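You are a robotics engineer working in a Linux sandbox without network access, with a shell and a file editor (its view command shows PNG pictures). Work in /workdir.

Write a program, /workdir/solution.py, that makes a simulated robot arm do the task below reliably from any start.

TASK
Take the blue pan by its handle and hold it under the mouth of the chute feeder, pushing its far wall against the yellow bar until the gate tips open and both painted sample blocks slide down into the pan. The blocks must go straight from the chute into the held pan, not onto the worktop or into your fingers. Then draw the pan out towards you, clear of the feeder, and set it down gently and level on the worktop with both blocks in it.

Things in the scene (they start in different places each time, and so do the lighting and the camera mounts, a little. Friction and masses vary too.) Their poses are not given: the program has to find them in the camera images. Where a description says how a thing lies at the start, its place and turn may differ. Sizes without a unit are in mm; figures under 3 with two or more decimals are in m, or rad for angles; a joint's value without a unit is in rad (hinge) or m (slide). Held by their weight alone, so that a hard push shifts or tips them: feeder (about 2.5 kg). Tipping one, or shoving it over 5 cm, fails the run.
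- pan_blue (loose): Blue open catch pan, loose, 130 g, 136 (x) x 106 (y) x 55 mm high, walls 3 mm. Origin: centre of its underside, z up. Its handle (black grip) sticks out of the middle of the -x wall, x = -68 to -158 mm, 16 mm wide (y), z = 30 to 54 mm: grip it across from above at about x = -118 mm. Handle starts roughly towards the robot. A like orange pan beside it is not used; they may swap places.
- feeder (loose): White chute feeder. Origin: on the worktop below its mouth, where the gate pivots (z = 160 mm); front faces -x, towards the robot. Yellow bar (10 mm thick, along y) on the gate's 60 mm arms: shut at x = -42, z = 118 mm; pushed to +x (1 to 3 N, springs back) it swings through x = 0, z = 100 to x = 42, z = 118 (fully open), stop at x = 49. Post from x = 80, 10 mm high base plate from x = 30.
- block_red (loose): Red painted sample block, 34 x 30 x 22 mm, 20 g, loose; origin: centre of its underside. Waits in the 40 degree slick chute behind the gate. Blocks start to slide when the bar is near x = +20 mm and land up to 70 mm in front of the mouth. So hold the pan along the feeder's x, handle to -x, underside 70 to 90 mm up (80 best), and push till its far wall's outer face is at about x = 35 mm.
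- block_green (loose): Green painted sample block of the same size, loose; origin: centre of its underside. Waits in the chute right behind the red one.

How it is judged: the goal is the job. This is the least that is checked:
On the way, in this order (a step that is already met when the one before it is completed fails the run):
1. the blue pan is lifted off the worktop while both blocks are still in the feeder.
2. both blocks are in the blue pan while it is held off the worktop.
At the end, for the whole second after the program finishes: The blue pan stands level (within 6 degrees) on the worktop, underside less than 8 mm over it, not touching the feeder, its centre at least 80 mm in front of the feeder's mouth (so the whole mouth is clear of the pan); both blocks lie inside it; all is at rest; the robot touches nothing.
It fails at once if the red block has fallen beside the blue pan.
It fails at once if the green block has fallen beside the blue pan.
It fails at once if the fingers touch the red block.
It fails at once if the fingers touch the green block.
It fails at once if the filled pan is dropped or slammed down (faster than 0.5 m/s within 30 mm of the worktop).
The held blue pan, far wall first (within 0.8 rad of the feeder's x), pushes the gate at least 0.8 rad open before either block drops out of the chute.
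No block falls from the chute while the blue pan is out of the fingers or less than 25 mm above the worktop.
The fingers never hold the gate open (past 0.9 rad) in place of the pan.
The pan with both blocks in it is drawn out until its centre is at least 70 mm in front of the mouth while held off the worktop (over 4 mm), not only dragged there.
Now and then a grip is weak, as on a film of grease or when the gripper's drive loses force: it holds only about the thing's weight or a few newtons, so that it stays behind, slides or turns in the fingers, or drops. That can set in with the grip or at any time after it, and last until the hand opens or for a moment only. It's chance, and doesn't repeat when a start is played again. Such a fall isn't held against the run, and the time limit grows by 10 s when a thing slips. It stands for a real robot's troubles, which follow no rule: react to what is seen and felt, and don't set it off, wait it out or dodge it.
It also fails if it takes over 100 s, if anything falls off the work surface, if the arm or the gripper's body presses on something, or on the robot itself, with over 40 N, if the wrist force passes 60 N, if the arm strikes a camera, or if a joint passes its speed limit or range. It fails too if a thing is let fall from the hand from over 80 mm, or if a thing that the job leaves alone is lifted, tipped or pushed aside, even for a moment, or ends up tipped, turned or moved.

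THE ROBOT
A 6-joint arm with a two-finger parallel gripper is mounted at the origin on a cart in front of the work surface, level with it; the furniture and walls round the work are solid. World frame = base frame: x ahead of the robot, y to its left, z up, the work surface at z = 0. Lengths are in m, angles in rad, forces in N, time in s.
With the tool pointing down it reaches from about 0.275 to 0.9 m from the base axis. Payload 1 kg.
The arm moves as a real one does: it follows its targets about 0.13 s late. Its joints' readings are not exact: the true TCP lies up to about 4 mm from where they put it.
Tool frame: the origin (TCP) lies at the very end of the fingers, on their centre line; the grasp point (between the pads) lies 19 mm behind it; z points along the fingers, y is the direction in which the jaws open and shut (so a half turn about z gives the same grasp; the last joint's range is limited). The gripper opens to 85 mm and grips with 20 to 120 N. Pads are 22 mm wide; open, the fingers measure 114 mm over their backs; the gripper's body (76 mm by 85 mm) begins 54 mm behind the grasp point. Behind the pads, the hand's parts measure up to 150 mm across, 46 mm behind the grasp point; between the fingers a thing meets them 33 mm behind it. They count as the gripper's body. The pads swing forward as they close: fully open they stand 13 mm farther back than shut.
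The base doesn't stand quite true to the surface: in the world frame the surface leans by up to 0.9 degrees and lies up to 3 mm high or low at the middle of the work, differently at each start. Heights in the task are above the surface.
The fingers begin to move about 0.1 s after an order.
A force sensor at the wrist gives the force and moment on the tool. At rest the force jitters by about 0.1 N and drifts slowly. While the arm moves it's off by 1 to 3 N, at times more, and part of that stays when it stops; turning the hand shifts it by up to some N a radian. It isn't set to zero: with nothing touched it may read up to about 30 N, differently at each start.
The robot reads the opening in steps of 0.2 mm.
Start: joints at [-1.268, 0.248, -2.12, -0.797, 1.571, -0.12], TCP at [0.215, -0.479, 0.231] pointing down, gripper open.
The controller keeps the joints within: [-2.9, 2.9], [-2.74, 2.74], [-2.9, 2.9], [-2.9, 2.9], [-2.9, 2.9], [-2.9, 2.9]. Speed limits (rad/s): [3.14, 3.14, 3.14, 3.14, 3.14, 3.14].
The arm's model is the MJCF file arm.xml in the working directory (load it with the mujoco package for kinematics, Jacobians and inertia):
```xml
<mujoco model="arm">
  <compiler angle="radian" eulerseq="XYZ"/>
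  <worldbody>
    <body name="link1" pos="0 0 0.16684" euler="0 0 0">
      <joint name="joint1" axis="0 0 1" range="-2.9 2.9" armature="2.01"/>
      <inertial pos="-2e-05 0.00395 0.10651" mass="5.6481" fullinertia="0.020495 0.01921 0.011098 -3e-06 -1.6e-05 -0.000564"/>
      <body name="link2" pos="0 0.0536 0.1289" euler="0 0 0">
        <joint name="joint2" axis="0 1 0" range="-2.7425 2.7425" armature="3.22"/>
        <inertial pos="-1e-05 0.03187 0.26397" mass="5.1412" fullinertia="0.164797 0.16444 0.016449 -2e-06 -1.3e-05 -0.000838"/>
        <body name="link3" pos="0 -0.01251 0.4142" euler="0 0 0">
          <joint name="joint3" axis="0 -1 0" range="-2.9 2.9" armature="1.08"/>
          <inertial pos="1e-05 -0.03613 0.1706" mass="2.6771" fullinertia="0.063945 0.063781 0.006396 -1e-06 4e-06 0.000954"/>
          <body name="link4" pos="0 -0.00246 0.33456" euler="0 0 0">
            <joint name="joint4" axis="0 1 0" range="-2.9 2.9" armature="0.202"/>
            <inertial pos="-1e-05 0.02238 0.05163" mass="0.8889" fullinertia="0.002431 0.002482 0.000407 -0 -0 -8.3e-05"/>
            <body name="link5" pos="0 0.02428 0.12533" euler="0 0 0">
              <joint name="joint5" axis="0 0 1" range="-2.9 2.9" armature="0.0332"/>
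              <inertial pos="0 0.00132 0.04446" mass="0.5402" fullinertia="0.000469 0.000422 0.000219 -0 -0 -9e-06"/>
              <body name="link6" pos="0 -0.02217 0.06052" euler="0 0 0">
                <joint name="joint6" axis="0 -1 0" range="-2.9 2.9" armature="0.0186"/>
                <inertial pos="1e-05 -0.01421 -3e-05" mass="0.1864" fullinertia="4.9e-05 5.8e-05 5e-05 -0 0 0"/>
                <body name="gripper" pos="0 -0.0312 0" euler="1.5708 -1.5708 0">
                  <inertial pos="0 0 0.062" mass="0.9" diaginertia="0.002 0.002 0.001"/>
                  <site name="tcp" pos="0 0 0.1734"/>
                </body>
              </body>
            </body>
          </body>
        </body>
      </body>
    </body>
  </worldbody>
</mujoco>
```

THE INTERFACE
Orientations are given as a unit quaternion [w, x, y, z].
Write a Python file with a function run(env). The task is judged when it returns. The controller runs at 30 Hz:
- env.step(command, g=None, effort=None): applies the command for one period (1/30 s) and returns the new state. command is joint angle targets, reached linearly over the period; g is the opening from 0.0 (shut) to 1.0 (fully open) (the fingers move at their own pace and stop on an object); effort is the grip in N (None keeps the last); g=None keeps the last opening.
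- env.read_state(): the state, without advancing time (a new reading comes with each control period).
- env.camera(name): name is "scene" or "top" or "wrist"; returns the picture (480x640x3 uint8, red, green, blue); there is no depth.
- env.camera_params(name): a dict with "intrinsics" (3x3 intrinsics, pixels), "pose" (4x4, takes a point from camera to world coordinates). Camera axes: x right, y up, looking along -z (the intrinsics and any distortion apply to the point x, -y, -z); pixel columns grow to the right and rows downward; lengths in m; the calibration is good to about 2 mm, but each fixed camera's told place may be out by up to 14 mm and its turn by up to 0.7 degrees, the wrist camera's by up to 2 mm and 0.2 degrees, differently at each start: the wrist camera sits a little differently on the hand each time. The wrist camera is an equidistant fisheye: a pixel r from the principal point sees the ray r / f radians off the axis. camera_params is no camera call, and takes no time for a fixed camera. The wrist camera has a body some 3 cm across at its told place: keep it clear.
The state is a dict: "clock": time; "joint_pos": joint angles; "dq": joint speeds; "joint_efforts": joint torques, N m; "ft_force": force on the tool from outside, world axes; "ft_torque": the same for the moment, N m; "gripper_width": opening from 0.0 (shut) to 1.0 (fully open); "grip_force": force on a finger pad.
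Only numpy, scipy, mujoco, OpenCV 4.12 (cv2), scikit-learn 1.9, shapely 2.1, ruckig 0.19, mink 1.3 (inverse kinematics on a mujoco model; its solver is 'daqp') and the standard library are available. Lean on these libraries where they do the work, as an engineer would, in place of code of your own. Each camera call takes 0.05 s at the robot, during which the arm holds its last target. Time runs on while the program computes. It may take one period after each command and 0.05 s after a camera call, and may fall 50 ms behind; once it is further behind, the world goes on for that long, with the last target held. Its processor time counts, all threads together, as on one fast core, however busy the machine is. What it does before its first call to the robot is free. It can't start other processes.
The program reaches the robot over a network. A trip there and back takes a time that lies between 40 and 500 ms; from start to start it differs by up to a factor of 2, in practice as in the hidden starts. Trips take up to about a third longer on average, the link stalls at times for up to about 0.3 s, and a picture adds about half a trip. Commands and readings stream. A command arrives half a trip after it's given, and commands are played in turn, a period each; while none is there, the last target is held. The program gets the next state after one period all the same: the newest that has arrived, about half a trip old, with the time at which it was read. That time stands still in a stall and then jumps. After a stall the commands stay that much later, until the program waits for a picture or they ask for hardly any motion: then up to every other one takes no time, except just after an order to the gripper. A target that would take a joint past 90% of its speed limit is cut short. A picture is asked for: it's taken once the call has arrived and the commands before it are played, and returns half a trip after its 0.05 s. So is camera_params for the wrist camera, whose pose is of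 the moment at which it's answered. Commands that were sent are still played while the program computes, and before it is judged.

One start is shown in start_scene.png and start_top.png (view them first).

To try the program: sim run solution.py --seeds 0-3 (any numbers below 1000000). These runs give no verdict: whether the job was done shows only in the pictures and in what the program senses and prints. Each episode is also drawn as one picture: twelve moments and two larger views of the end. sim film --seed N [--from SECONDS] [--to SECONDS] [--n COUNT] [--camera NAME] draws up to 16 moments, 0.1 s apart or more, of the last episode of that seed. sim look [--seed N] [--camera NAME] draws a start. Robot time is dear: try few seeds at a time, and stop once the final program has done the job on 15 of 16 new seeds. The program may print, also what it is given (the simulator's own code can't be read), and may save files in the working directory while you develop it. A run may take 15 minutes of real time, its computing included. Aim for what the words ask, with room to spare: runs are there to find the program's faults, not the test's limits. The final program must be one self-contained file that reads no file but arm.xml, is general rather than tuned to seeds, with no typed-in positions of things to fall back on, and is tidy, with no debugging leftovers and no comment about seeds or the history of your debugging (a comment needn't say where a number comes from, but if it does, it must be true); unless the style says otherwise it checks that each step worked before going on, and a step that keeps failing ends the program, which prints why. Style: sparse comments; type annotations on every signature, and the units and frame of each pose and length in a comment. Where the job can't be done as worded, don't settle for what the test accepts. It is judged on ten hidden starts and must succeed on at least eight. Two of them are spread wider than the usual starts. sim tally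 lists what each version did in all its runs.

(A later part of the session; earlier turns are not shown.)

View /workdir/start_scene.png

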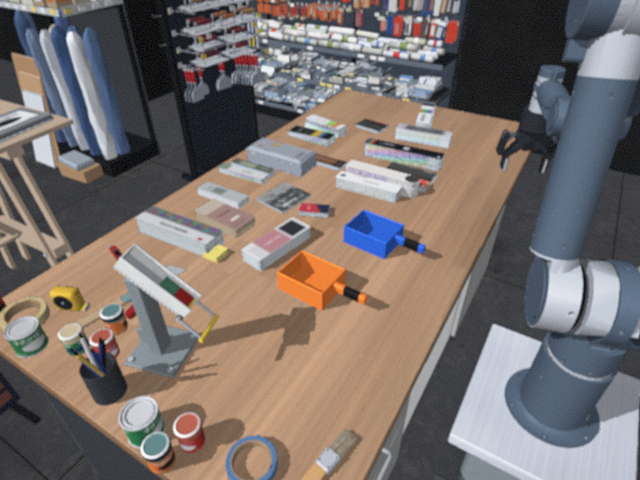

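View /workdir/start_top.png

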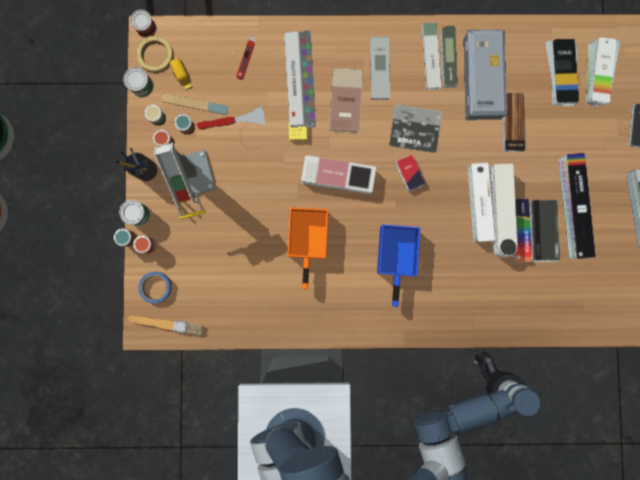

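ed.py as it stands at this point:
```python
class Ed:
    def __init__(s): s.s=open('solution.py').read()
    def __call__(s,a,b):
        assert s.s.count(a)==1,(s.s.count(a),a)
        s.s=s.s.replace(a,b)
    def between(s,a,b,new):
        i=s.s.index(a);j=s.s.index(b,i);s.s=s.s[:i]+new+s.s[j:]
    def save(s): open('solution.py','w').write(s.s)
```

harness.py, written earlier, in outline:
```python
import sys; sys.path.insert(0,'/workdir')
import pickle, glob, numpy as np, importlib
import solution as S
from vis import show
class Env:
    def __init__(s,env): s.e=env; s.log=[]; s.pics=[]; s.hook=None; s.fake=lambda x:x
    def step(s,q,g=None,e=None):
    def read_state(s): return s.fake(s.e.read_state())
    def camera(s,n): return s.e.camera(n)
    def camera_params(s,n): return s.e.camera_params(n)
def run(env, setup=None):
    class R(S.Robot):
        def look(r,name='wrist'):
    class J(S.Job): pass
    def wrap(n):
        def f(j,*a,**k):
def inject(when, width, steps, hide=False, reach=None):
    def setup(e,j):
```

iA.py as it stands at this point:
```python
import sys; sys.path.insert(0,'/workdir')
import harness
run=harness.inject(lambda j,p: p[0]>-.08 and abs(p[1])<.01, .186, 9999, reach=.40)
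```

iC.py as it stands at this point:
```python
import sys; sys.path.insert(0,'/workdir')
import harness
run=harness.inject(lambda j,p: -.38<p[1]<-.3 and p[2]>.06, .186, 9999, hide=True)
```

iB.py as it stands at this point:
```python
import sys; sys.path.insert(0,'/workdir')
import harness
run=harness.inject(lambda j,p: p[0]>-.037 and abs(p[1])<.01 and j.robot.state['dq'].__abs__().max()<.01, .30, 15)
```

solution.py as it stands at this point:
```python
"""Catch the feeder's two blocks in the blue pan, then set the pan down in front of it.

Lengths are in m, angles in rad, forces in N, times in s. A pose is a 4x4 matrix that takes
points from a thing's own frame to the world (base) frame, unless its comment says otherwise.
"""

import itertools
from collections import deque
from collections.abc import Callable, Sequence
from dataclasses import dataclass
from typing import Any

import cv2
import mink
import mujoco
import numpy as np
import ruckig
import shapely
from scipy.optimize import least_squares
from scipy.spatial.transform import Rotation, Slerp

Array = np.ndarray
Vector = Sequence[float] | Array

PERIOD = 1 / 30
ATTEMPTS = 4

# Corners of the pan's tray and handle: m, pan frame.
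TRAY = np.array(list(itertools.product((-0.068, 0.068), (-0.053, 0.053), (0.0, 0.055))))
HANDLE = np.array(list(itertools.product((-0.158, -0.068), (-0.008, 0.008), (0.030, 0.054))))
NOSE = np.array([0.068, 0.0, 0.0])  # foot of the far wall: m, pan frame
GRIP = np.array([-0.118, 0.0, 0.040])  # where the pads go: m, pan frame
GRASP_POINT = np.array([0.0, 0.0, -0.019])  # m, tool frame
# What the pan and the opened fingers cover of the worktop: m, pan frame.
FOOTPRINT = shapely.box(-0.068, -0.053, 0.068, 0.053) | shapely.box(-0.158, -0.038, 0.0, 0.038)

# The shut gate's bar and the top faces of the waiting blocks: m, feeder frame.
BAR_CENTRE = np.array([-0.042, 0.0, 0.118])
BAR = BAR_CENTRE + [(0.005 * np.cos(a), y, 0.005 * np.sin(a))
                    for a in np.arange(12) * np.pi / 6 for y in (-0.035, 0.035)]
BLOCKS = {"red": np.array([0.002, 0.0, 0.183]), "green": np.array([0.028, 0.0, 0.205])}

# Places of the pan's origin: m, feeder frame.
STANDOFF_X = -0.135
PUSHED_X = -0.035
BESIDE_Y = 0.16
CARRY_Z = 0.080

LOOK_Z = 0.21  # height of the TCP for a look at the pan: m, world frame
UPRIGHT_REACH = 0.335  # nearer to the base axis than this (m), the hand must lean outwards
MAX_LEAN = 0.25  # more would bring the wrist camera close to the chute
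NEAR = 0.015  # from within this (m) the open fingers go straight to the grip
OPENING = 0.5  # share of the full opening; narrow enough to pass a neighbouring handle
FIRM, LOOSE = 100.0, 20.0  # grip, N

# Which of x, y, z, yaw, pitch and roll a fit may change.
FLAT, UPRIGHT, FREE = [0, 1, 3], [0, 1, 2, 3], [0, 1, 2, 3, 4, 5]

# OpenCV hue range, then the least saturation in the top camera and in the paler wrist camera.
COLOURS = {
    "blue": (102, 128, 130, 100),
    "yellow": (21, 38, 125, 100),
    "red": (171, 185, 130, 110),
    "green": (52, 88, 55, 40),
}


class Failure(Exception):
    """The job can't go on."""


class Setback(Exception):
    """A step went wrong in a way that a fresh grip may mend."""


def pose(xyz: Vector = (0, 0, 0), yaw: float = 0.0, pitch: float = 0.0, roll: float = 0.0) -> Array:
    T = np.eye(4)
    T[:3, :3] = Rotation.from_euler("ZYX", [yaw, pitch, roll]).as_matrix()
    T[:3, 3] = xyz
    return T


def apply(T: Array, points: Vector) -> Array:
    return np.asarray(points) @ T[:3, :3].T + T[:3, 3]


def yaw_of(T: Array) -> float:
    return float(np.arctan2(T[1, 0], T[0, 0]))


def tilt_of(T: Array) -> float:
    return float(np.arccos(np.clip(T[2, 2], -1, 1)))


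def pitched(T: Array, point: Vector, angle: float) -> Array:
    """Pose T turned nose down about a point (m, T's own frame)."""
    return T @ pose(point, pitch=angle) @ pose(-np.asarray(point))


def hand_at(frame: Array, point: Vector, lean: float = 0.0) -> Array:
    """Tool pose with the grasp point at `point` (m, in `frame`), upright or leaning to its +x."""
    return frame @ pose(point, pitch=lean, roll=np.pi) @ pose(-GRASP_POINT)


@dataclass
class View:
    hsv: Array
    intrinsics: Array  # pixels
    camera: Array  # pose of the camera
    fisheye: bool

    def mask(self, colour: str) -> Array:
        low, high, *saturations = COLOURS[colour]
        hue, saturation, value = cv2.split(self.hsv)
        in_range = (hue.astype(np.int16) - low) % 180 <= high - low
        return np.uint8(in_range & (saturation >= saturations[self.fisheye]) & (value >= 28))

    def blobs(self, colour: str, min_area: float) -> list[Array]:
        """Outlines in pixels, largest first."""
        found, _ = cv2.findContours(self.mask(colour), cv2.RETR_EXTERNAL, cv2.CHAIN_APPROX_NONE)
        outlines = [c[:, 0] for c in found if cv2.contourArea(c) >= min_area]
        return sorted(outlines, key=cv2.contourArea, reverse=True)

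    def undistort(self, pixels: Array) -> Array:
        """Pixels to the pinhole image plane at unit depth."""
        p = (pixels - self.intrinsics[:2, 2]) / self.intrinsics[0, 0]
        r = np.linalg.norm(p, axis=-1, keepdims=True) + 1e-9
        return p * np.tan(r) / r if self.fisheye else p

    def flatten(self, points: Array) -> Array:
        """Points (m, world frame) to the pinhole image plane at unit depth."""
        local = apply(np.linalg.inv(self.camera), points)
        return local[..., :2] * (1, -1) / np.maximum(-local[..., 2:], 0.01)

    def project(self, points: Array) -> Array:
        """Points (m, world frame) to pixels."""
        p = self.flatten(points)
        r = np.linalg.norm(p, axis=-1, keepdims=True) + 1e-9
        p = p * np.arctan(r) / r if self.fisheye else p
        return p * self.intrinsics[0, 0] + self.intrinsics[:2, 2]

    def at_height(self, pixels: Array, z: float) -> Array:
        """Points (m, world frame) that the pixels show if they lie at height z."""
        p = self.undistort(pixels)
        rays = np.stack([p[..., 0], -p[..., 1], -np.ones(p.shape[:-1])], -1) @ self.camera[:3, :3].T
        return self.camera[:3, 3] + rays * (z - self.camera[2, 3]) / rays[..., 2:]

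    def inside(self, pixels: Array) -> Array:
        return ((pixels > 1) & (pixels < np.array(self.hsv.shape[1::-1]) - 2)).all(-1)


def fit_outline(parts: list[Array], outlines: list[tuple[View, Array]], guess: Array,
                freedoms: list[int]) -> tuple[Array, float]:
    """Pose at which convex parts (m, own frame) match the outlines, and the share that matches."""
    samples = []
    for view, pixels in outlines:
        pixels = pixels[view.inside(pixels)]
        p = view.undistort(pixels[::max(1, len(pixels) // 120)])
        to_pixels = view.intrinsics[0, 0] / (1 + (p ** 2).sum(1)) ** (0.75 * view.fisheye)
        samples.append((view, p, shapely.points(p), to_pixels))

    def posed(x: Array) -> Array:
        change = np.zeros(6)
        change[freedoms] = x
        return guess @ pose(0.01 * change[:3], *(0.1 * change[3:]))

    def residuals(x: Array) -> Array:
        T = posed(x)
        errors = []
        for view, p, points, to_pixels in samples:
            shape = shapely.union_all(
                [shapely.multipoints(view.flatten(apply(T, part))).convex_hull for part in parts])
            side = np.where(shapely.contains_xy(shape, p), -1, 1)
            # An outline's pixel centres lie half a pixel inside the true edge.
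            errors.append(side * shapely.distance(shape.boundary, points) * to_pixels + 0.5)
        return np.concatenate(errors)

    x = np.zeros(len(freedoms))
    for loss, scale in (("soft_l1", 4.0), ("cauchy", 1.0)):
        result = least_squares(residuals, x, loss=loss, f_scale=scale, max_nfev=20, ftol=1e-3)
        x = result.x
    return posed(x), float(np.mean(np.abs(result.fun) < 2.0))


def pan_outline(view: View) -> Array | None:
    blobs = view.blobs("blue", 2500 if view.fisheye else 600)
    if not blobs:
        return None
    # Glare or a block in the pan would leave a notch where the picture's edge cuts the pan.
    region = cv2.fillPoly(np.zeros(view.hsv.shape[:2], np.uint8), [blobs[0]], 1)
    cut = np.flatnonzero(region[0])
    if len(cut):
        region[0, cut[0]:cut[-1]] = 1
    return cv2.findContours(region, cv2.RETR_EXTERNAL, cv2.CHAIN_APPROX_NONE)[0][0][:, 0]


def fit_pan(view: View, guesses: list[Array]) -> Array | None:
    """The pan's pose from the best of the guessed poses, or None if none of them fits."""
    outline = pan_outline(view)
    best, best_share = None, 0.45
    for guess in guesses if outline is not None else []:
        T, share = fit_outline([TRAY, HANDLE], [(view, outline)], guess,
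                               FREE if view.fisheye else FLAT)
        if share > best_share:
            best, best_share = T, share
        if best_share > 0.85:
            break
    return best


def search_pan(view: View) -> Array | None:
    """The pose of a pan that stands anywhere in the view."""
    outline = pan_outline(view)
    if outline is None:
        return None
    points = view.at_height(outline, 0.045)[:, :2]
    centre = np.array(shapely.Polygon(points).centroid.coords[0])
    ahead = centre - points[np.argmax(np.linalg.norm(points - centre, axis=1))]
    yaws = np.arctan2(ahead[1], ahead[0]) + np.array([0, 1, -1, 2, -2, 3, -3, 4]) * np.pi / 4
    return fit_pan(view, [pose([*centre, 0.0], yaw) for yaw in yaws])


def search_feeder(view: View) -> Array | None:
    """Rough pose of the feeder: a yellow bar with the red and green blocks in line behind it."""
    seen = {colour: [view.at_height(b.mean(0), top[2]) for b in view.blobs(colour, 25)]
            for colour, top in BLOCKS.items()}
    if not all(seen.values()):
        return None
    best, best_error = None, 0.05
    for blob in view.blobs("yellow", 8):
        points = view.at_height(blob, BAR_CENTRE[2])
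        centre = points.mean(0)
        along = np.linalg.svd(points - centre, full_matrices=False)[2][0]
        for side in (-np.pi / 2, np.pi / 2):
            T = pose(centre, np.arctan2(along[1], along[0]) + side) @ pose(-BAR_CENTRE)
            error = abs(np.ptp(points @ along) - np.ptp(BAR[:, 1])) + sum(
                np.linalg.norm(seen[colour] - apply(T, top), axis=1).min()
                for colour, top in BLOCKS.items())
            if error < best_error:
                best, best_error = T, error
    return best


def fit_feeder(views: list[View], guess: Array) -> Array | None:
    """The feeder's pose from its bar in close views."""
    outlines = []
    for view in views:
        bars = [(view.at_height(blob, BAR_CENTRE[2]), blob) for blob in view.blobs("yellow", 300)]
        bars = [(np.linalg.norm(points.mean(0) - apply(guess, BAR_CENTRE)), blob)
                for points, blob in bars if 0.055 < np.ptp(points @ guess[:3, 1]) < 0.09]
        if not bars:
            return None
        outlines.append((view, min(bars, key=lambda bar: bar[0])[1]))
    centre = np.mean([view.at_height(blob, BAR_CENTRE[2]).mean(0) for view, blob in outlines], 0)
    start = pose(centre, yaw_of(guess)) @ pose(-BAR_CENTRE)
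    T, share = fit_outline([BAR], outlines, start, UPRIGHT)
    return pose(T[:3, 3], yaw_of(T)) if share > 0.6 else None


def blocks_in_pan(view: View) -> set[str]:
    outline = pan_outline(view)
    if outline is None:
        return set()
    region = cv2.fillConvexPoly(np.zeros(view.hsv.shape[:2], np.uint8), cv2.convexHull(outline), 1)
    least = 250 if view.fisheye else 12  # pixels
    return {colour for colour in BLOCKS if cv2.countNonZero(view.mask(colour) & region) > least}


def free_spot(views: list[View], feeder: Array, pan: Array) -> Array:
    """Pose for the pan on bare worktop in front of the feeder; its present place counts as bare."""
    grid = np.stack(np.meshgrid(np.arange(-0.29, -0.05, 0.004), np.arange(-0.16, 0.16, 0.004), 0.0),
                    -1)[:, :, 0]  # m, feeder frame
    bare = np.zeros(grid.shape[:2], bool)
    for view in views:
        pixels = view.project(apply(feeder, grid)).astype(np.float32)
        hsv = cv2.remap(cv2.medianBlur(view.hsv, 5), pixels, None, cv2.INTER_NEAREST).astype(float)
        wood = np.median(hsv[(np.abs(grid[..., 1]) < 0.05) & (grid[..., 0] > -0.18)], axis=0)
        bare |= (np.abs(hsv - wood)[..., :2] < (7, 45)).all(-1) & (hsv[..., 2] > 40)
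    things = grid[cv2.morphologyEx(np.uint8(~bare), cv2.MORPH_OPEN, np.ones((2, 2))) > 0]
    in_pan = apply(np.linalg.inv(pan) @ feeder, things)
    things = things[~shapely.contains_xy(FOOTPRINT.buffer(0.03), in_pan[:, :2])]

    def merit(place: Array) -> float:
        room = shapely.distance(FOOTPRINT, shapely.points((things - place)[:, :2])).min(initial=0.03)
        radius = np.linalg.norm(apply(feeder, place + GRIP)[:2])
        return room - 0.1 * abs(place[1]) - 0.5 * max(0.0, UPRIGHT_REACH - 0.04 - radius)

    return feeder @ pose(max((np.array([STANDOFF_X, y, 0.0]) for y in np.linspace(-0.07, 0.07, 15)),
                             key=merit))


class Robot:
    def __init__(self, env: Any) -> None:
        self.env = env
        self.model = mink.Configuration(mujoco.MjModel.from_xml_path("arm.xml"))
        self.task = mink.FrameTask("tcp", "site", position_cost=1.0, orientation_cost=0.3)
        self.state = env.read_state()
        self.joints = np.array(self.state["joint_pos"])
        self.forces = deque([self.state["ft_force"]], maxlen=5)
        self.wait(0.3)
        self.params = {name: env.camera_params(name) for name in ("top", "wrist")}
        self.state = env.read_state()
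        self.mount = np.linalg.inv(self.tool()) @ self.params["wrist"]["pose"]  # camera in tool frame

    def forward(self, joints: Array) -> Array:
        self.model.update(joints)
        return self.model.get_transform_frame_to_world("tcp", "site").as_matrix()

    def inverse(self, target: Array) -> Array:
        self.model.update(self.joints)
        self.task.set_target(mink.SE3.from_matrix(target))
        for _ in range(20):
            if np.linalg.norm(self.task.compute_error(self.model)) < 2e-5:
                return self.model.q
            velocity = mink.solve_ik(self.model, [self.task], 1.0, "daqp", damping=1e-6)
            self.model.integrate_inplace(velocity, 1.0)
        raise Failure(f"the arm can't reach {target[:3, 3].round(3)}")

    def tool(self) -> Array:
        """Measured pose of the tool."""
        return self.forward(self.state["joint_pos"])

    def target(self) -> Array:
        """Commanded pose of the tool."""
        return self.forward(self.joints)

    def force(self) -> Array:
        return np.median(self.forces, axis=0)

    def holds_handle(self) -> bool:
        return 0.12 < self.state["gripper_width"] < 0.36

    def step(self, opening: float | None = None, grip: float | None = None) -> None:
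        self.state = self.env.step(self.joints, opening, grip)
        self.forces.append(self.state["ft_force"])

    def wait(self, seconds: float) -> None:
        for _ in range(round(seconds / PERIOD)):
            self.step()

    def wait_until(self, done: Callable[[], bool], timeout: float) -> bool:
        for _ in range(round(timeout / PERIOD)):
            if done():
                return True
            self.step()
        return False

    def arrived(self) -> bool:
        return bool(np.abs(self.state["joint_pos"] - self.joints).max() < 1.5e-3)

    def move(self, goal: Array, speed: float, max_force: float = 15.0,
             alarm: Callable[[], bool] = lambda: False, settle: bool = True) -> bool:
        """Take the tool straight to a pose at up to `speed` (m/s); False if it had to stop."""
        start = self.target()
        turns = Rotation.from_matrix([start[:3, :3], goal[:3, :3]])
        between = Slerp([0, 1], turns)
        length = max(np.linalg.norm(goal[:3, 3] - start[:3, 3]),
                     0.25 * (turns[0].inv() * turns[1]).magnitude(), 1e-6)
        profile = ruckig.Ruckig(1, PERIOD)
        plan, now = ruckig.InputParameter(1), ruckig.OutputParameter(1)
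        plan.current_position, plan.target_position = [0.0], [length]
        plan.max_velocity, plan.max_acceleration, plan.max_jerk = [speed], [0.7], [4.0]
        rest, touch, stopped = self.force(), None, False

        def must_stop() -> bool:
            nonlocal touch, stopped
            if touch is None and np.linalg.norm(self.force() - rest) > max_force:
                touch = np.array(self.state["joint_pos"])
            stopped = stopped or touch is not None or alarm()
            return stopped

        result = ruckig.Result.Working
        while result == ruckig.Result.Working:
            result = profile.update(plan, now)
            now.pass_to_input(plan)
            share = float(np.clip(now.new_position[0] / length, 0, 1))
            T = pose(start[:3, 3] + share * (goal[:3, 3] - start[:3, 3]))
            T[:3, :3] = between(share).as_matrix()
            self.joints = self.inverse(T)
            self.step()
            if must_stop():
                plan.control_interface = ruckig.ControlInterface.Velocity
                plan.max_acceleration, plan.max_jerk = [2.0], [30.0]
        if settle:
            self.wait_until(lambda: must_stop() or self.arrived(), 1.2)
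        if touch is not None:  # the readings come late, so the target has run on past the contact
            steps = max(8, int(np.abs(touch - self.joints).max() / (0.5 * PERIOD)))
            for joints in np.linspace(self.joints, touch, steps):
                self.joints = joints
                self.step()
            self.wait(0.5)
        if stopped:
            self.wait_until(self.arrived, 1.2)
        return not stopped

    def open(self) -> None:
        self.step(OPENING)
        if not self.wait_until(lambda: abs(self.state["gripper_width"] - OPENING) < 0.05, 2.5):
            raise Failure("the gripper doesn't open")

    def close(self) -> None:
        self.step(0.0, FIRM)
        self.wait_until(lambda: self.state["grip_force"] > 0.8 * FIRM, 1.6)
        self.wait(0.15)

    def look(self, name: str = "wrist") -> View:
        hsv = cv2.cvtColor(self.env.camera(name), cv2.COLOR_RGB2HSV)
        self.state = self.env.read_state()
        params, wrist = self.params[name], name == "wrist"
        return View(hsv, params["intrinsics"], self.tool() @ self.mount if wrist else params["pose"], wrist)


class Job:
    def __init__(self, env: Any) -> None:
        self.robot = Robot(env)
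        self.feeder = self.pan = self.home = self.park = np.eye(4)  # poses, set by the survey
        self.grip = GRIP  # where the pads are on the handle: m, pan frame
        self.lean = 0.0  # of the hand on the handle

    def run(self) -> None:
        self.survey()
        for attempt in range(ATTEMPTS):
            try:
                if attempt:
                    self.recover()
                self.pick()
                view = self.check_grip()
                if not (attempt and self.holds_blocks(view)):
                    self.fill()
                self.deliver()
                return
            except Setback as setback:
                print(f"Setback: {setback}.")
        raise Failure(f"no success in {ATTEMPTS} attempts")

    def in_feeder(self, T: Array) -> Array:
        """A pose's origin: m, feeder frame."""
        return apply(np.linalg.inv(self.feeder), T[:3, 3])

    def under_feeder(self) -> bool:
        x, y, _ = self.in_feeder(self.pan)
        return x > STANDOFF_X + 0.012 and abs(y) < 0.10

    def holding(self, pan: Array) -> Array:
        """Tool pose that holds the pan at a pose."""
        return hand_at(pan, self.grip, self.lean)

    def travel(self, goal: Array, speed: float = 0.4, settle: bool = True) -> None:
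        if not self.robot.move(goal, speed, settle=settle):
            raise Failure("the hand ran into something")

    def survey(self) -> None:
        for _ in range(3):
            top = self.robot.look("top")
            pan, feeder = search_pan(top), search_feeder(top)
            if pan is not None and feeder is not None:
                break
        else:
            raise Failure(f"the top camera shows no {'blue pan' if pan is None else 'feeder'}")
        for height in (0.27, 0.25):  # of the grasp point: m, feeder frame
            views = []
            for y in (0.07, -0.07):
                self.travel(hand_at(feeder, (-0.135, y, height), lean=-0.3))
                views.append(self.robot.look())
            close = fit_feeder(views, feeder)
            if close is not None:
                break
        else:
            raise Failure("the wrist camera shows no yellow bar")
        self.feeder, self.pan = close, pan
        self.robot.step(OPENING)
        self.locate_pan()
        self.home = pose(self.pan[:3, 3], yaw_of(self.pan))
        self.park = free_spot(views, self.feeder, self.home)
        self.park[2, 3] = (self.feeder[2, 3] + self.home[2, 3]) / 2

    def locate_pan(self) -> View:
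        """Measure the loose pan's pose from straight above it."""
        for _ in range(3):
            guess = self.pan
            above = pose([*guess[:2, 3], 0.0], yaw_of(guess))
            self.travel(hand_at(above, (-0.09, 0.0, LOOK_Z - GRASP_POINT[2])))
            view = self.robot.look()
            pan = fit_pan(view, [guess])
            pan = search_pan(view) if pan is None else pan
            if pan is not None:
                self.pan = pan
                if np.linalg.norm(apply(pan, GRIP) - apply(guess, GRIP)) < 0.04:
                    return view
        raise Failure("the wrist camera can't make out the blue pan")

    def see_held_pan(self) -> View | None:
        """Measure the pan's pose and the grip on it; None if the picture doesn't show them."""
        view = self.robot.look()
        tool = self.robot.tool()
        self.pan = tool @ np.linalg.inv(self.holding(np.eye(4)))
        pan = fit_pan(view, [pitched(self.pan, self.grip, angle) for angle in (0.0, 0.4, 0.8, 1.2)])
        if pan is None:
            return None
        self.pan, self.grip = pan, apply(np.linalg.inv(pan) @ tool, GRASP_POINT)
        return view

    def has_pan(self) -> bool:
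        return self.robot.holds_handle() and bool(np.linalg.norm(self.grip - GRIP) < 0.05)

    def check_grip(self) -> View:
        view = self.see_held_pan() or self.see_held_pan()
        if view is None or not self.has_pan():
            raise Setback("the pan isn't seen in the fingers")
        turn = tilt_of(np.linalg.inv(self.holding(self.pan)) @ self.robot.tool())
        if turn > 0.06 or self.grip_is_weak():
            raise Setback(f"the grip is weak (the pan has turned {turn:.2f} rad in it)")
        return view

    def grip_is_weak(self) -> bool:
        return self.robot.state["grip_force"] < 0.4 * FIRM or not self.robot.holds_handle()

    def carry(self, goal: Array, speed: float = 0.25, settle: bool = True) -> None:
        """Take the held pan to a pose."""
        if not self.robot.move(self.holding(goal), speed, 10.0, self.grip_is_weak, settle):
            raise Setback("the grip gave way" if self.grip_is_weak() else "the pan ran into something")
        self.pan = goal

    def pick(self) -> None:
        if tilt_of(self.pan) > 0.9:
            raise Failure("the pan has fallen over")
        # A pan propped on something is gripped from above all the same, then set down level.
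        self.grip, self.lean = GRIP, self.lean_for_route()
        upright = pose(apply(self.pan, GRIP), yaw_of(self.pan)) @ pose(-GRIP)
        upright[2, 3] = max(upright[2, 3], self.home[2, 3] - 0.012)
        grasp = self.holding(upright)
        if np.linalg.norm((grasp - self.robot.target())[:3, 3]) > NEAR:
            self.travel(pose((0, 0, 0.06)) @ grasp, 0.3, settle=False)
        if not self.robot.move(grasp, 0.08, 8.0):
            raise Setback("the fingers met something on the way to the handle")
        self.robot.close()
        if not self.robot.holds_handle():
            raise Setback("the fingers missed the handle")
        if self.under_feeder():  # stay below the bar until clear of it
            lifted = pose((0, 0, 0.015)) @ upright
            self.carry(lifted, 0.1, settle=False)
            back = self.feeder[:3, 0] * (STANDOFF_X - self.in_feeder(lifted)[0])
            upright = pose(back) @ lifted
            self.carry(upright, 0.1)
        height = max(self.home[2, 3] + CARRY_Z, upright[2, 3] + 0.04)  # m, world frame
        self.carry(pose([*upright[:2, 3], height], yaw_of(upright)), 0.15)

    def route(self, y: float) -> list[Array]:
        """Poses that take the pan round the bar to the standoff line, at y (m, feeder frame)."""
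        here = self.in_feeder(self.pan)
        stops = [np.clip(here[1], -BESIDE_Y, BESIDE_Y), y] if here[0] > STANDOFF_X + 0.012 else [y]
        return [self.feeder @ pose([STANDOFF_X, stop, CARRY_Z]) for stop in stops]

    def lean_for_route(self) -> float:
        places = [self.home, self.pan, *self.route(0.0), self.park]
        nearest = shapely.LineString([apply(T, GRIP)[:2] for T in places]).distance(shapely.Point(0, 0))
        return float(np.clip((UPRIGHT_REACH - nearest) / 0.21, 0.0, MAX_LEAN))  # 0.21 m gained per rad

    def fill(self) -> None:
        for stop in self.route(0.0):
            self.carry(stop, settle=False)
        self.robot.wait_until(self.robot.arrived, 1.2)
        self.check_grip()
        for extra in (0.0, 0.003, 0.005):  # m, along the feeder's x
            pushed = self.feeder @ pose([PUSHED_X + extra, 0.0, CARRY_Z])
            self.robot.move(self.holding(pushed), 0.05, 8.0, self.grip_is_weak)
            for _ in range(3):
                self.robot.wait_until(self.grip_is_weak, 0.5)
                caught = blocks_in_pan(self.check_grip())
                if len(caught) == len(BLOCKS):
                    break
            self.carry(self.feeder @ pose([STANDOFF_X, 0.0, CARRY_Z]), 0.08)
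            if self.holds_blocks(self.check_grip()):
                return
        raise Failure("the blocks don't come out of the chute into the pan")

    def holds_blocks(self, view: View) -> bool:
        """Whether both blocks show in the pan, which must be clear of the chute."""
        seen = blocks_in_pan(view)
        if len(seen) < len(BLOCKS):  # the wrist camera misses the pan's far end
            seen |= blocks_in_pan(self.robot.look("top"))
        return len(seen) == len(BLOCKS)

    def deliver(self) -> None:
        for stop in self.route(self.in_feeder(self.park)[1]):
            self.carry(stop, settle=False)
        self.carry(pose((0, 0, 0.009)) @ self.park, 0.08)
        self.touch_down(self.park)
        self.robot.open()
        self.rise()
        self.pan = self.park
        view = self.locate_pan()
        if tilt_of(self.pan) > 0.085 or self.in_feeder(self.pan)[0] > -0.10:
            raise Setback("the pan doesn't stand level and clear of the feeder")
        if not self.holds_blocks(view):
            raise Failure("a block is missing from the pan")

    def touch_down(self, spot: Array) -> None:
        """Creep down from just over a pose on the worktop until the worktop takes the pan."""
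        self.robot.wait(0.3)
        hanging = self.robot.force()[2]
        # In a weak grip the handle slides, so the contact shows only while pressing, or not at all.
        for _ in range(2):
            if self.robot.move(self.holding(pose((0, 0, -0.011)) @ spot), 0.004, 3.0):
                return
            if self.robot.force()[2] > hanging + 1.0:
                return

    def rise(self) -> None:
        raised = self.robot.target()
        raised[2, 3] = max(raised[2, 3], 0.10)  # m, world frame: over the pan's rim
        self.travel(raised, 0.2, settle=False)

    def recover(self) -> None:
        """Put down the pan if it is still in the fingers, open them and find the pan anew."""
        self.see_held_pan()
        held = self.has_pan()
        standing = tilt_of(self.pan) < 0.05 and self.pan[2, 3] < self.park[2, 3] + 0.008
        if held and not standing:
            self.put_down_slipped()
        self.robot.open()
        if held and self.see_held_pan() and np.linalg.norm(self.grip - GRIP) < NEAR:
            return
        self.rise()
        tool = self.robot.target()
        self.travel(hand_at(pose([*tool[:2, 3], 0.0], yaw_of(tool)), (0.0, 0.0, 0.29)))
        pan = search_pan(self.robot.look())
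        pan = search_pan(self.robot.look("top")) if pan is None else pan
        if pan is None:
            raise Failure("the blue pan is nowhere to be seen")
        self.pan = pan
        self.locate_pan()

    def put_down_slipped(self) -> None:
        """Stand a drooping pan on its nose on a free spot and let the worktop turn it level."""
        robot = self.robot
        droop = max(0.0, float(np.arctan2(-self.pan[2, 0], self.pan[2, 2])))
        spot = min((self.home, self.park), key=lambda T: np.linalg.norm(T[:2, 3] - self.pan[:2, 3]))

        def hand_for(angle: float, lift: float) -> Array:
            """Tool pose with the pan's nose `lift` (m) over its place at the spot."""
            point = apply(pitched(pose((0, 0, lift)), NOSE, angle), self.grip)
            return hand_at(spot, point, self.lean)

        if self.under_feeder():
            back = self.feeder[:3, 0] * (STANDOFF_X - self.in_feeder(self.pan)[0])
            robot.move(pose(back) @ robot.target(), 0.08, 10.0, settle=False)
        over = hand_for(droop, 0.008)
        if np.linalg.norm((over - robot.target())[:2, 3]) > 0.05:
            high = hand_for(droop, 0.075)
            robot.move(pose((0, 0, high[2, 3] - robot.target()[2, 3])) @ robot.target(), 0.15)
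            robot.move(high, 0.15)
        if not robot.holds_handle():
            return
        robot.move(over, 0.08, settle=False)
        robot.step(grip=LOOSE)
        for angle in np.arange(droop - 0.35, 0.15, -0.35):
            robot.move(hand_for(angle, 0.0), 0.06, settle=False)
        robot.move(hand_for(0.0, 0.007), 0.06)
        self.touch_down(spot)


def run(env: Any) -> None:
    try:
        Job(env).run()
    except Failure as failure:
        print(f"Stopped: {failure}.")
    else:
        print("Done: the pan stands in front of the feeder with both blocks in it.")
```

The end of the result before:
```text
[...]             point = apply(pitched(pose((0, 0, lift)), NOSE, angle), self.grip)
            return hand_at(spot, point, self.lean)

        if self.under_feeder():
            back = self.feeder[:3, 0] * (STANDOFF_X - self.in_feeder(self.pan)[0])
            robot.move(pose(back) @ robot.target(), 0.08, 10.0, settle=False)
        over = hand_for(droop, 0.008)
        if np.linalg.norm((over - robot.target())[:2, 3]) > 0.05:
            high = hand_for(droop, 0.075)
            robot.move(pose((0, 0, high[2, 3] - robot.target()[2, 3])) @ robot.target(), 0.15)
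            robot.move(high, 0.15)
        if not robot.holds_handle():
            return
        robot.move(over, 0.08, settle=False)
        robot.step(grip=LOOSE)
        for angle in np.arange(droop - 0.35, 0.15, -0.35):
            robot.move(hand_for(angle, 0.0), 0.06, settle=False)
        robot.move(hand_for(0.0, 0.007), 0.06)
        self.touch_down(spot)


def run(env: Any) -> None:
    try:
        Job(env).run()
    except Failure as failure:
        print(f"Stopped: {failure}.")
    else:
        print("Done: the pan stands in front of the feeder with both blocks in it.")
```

```bash
cd /workdir; python - <<'E'
from ed import Ed
r=Ed()
r('''        standing = tilt_of(self.pan) < 0.05 and self.pan[2, 3] < self.park[2, 3] + 0.008
        if held and not standing:
            self.put_down_slipped()
''','''        spot = min((self.home, self.park), key=lambda T: np.linalg.norm((T - self.pan)[:2, 3]))
        standing = tilt_of(self.pan) < 0.05 and self.pan[2, 3] < spot[2, 3] + 0.004  # rad; m, world
        if held and not standing:
            self.put_down_slipped(spot)
''')
r('''def put_down_slipped(self) -> None:
        """Stand a drooping pan on its nose on a free spot and let the worktop turn it level."""''','''def put_down_slipped(self, spot: Array) -> None:
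        """Stand a drooping pan on its nose at a free pose and let the worktop turn it level."""''')
r('''        spot = min((self.home, self.park), key=lambda T: np.linalg.norm(T[:2, 3] - self.pan[:2, 3]))
''','')
r("max_force: float = 15.0","max_force: float = 20.0")
r("speed, 10.0, self.grip_is_weak","speed, 12.0, self.grip_is_weak")
r("move(grasp, 0.08, 8.0)","move(grasp, 0.08, 10.0)")
r('''    def holding(self''','''    def way_out(self) -> Array:
        """The shift that takes the pan back to the standoff line: m, world frame."""
        return self.feeder[:3, 0] * (STANDOFF_X - self.in_feeder(self.pan)[0])

    def holding(self''')
r('''            lifted = pose((0, 0, 0.015)) @ upright
            self.carry(lifted, 0.1, settle=False)
            back = self.feeder[:3, 0] * (STANDOFF_X - self.in_feeder(lifted)[0])
            upright = pose(back) @ lifted
''','''            self.carry(raised(upright, 0.015), 0.1, settle=False)
            upright = pose(self.way_out()) @ self.pan
''')
r('''            back = self.feeder[:3, 0] * (STANDOFF_X - self.in_feeder(self.pan)[0])
            robot.move(pose(back) @''','''            robot.move(pose(self.way_out()) @''')
r('''def pitched(''','''def raised(T: Array, height: float) -> Array:
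    """Pose T moved up by a height (m, world frame)."""
    return pose((0, 0, height)) @ T


def pitched(''')
r("pose((0, 0, 0.06)) @ grasp","raised(grasp, 0.06)")
r("pose((0, 0, 0.009)) @ self.park","raised(self.park, 0.009)")
r("pose((0, 0, -0.011)) @ spot","raised(spot, -0.011)")
r("pose((0, 0, high[2, 3] - robot.target()[2, 3])) @ robot.target()","raised(robot.target(), (high - robot.target())[2, 3])")
r('''        raised = self.robot.target()
        raised[2, 3] = max(raised[2, 3], 0.10)  # m, world frame: over the pan's rim
        self.travel(raised, 0.2, settle=False)''','''        tool = self.robot.target()
        tool[2, 3] = max(tool[2, 3], 0.10)  # m, world frame: over the pan's rim
        self.travel(tool, 0.2, settle=False)''')
r('''        self.travel(hand_at(pose([*tool[:2, 3], 0.0], yaw_of(tool)), (0.0, 0.0, 0.29)))
''','''        self.travel(pose([*tool[:2, 3], SEARCH_Z], yaw_of(tool), roll=np.pi))
''')
r("LOOK_Z = 0.21  # height of the TCP for a look at the pan: m, world frame","LOOK_Z, SEARCH_Z = 0.21, 0.27  # TCP heights to measure the pan and to look for it: m, world frame")
r('''            self.travel(hand_at(above, (-0.09, 0.0, LOOK_Z - GRASP_POINT[2])))''','''            self.travel(above @ pose((-0.09, 0.0, LOOK_Z), roll=np.pi))  # m, pan frame''')
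r("apply(guess, GRIP)) < 0.04:","apply(guess, GRIP)) < 0.04:  # m")
r("for y in (0.07, -0.07):","for y in (0.07, -0.07):  # m, feeder frame")
r("        x, y, _ = self.in_feeder(self.pan)\n","        x, y, _ = self.in_feeder(self.pan)  # m, feeder frame\n")
r("        here = self.in_feeder(self.pan)\n","        here = self.in_feeder(self.pan)  # m, feeder frame\n")
r("np.linalg.norm(self.grip - GRIP) < 0.05)","np.linalg.norm(self.grip - GRIP) < 0.05)  # m")
r("self.home[2, 3] - 0.012)","self.home[2, 3] - 0.012)  # m, world: tips off the worktop")
r("[0] > -0.10:","[0] > -0.10:  # rad; m, feeder frame")
r("[:2, 3]) > 0.05:","[:2, 3]) > 0.05:  # m, world frame: a way to go")
r("high = hand_for(droop, 0.075)","high = hand_for(droop, 0.075)  # clears the other pan")
r("points = view.at_height(outline, 0.045)[:, :2]","points = view.at_height(outline, 0.045)[:, :2]  # m, world frame")
r("best, best_error = None, 0.05","best, best_error = None, 0.05  # m")
r("guess[:3, 1]) < 0.09]","guess[:3, 1]) < 0.09]  # length, m")
r("def merit(place: Array) -> float:\n","def merit(place: Array) -> float:\n        \"\"\"Clearance (m) round a place (m, feeder frame), less a cost for detour and short reach.\"\"\"\n")
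r('''        """Take the held pan to a pose."""''','''        """Take the held pan to a pose at up to `speed` (m/s)."""''')
r('''    def travel(self, goal: Array, speed: float = 0.4, settle: bool = True) -> None:
''','''    def travel(self, goal: Array, speed: float = 0.4, settle: bool = True) -> None:
        """Take the empty hand to a pose at up to `speed` (m/s)."""
''')
r('''roll: float = 0.0) -> Array:
''','''roll: float = 0.0) -> Array:
    """Pose from an origin (m) and angles (rad) in the parent frame."""
''')
r("        change[freedoms] = x\n","        change[freedoms] = x  # in steps of 0.01 m and 0.1 rad, the thing's own frame\n")
r.save()
E
mk(){ printf "import sys; sys.path.insert(0,'/workdir')\nimport harness\nrun=harness.inject($2)\n" > $1; }
mk iC.py "lambda j,p: .02<p[2]<.05 and p[1]<-.1, .1872, 9999, hide=True"
mk iB.py "lambda j,p: -.33<p[1]<-.25 and p[2]>.06, .1875, 12"
sim run iA.py --seeds 7 & sim run iC.py --seeds 12 & sim run iB.py --seeds 8 & wait
```

```text
seed 8: ran (62.2 s, 0.05 s of it while the program computed)
  peaks (forces smoothed over 0.04 s; joint_speed as a share of its limit): {'wrist_N': 20.57, 'joint_speed': 0.36}
  printed:
    11.8 locate_pan [ 565.7 -339.3    5.6] [-12.18  -0.6    0.27] 
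    11.8 survey [ 565.7 -339.3    5.6] [-12.18  -0.6    0.27] F (array([663.7, 276.9,   0.4]), array([13.54,  0.  ,  0.  ])) park [-0.135 -0.     0.003]
    17.8 see_held_pan [ 565.  -340.3   85.3] [-12.18  -0.11  -0.83] grip [-117.8    0.3   40.6] lean 0.00 gf 98
    INJECT at 19.0
    20.6 fill [ 565.  -340.3   85.3] [-12.18  -0.11  -0.83] 
    Setback: the pan ran into something.
    21.3 see_held_pan [538.1  96.2  62.4] [ 7.04  6.74 -1.54] grip [-119.     0.3   46.1] lean 0.00 gf 99
    34.8 touch_down [538.1  96.2  62.4] [ 7.04  6.74 -1.54] dz 0.4
    34.8 put_down_slipped [538.1  96.2  62.4] [ 7.04  6.74 -1.54] 
    36.2 see_held_pan [535.8 245.6   3.8] [13.57 -0.08 -0.96] grip [-121.1    0.2   45.5] lean 0.00 gf 0
    40.5 see_held_pan [535.4 245.3  84.7] [13.67  0.15 -1.07] grip [-117.7    0.3   40.5] lean 0.00 gf 97
    42.9 see_held_pan [532.6 244.6  80.2] [13.63  0.13 -1.06] grip [-117.7    0.3   40.5] lean 0.00 gf 98
    47.1 see_held_pan [629.3 268.7  79.6] [13.44  0.36  0.58] grip [-117.7    0.4   40.5] lean 0.00 gf 98
    49.9 see_held_pan [532.6 244.8  80.2] [13.61  0.07 -1.01] grip [-117.7    0.3   40.6] lean 0.00 gf 98
    49.9 fill [532.6 244.8  80.2] [13.61  0.07 -1.01] 
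    56.6 touch_down [532.4 245.3  12. ] [13.54  0.    0.  ] dz 0.1
    60.6 locate_pan [532.3 246.    4.9] [13.57  0.58  0.31] 
    DONE
    log 15
seed 8 drawn, picture: /workdir/pics/film_19_8.png
1 run
seed 12: ran (67.21 s, 0.06 s of it while the program computed)
  peaks (forces smoothed over 0.04 s; joint_speed as a share of its limit): {'wrist_N': 14.69, 'joint_speed': 0.4}
  printed:
    10.8 locate_pan [ 463.1 -207.5    7.8] [-9.76 -1.29 -0.76] 
    10.8 survey [ 463.1 -207.5    7.8] [-9.76 -1.29 -0.76] F (array([599. , 159.6,   2.1]), array([3.16, 0.  , 0.  ])) park [-0.135  0.     0.003]
    Setback: the grip gave way.
    16.3 see_held_pan [ 461.9 -207.9    7.1] [-9.67  0.   -0.31] grip [-117.8    1.    41.8] lean 0.00 gf 30
    17.8 see_held_pan [ 462.2 -207.8    5.9] [-9.76 -1.08  0.18] grip [-117.2    0.9   45.3] lean 0.00 gf 0
    Setback: the grip gave way.
    21.6 see_held_pan [ 461.1 -208.5    5.8] [-9.87 -0.99  0.45] grip [-117.     0.9   47.1] lean 0.00 gf 5
    23.1 see_held_pan [ 461.1 -208.9    5.9] [-9.79 -1.09 -0.36] grip [-117.2    1.    47.1] lean 0.00 gf 0
    INJECT at 25.3
    27.6 see_held_pan [ 430.6 -203.7   36.4] [-9.65 26.18  0.81] grip [-119.1    1.1   43.3] lean 0.00 gf 100
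    Setback: the grip is weak (the pan has turned 0.46 rad in it).
    28.3 see_held_pan [ 430.6 -203.7   36.4] [-9.69 26.17  0.76] grip [-119.1    1.    43.3] lean 0.00 gf 100
    37.0 touch_down [ 430.6 -203.7   36.4] [-9.69 26.17  0.76] dz -10.7
    37.0 put_down_slipped [ 430.6 -203.7   36.4] [-9.69 26.17  0.76] 
    38.6 see_held_pan [ 467.6 -208.1    5.9] [-9.85 -0.93  0.38] grip [-123.     1.1   36.2] lean 0.00 gf 0
    42.7 see_held_pan [ 467.3 -209.2   89.1] [-9.63 -0.92 -0.3 ] grip [-118.1    1.    40.4] lean 0.00 gf 100
    46.6 see_held_pan [464.8 152.6  84. ] [ 3.41 -0.88 -0.18] grip [-118.1    1.    40.3] lean 0.00 gf 100
    50.8 see_held_pan [564.5 158.4  83.3] [ 3.33 -0.72  0.58] grip [-118.1    1.1   40.5] lean 0.00 gf 100
    53.6 see_held_pan [464.9 152.6  84.3] [ 3.34 -0.9  -0.1 ] grip [-118.1    1.    40.3] lean 0.00 gf 100
    53.6 fill [464.9 152.6  84.3] [ 3.34 -0.9  -0.1 ] 
    61.5 touch_down [464.2 152.2  14. ] [3.16 0.   0.  ] dz -4.1
    65.6 locate_pan [465.1 154.1   5. ] [ 3.34 -1.03  0.34] 
    DONE
    log 16
seed 12 drawn, picture: /workdir/pics/film_21_12.png
1 run
seed 7: ran (82.85 s, 0.42 s of it while the program computed)
  peaks (forces smoothed over 0.04 s; joint_speed as a share of its limit): {'wrist_N': 18.57, 'joint_speed': 0.39}
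  printed:
    11.4 locate_pan [ 450.7 -215.6    4.5] [-1.96 -0.94  0.5 ] 
    11.4 survey [ 450.7 -215.6    4.5] [-1.96 -0.94  0.5 ] F (array([571.9, 165.8,   5.1]), array([4.01, 0.  , 0.  ])) park [-0.135  0.02  -0.   ]
    18.2 see_held_pan [ 450.6 -215.9   83.9] [-1.91 -0.44  0.48] grip [-118.3    0.4   41.5] lean 0.25 gf 97
    21.8 see_held_pan [437.6 156.8  86.1] [ 4.05 -0.51  0.3 ] grip [-118.3    0.3   41.6] lean 0.25 gf 98
    INJECT at 23.0
    25.4 see_held_pan [497.9 161.3  38.5] [ 4.2  25.52  0.88] grip [-117.2    0.6   41.8] lean 0.25 gf 6
    25.4 fill [497.9 161.3  38.5] [ 4.2  25.52  0.88] 
    Setback: the grip is weak (the pan has turned 0.45 rad in it).
    26.5 see_held_pan [498.9 161.2  38.5] [ 4.27 24.7   0.63] grip [-117.4    0.6   43. ] lean 0.25 gf 6
    36.8 touch_down [498.9 161.2  38.5] [ 4.27 24.7   0.63] dz -0.6
    36.8 put_down_slipped [498.9 161.2  38.5] [ 4.27 24.7   0.63] 
    38.5 see_held_pan [438.5 177.4   7. ] [ 4.2  -0.44  0.97] grip [-119.2    0.9   41.5] lean 0.25 gf 0
    43.4 see_held_pan [432.  176.   68.1] [ 4.34  6.86 -0.16] grip [-117.8    0.4   42.5] lean 0.25 gf 101
    Setback: the grip is weak (the pan has turned 0.12 rad in it).
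    44.2 see_held_pan [432.2 176.   68.3] [ 4.33  6.81 -0.16] grip [-117.8    0.4   42.5] lean 0.25 gf 101
    52.8 touch_down [432.2 176.   68.3] [ 4.33  6.81 -0.16] dz 3.0
    52.8 put_down_slipped [432.2 176.   68.3] [ 4.33  6.81 -0.16] 
    54.5 see_held_pan [436.4 176.9   7. ] [ 4.36 -0.68  0.89] grip [-122.1    0.2   43. ] lean 0.25 gf 0
    59.3 see_held_pan [436.3 176.4  85.3] [ 4.5  -0.42  0.34] grip [-118.1    0.3   40. ] lean 0.25 gf 97
    62.5 see_held_pan [437.5 156.9  85.9] [ 4.2  -0.35  0.35] grip [-118.1    0.4   39.9] lean 0.25 gf 97
    66.8 see_held_pan [536.9 163.9  85. ] [ 4.07 -0.01  0.41] grip [-118.     0.3   40. ] lean 0.25 gf 98
    69.8 see_held_pan [437.5 156.9  85.8] [ 4.12 -0.37  0.47] grip [-118.     0.3   40. ] lean 0.25 gf 98
    69.8 fill [437.5 156.9  85.8] [ 4.12 -0.37  0.47] 
    76.9 touch_down [435.8 176.3  13.8] [4.01 0.   0.  ] dz 1.0
    81.2 locate_pan [435.2 178.    8.8] [ 4.35 -0.46  1.13] 
    DONE
    log 17
seed 7 drawn, picture: /workdir/pics/film_20_7.png
1 run
```

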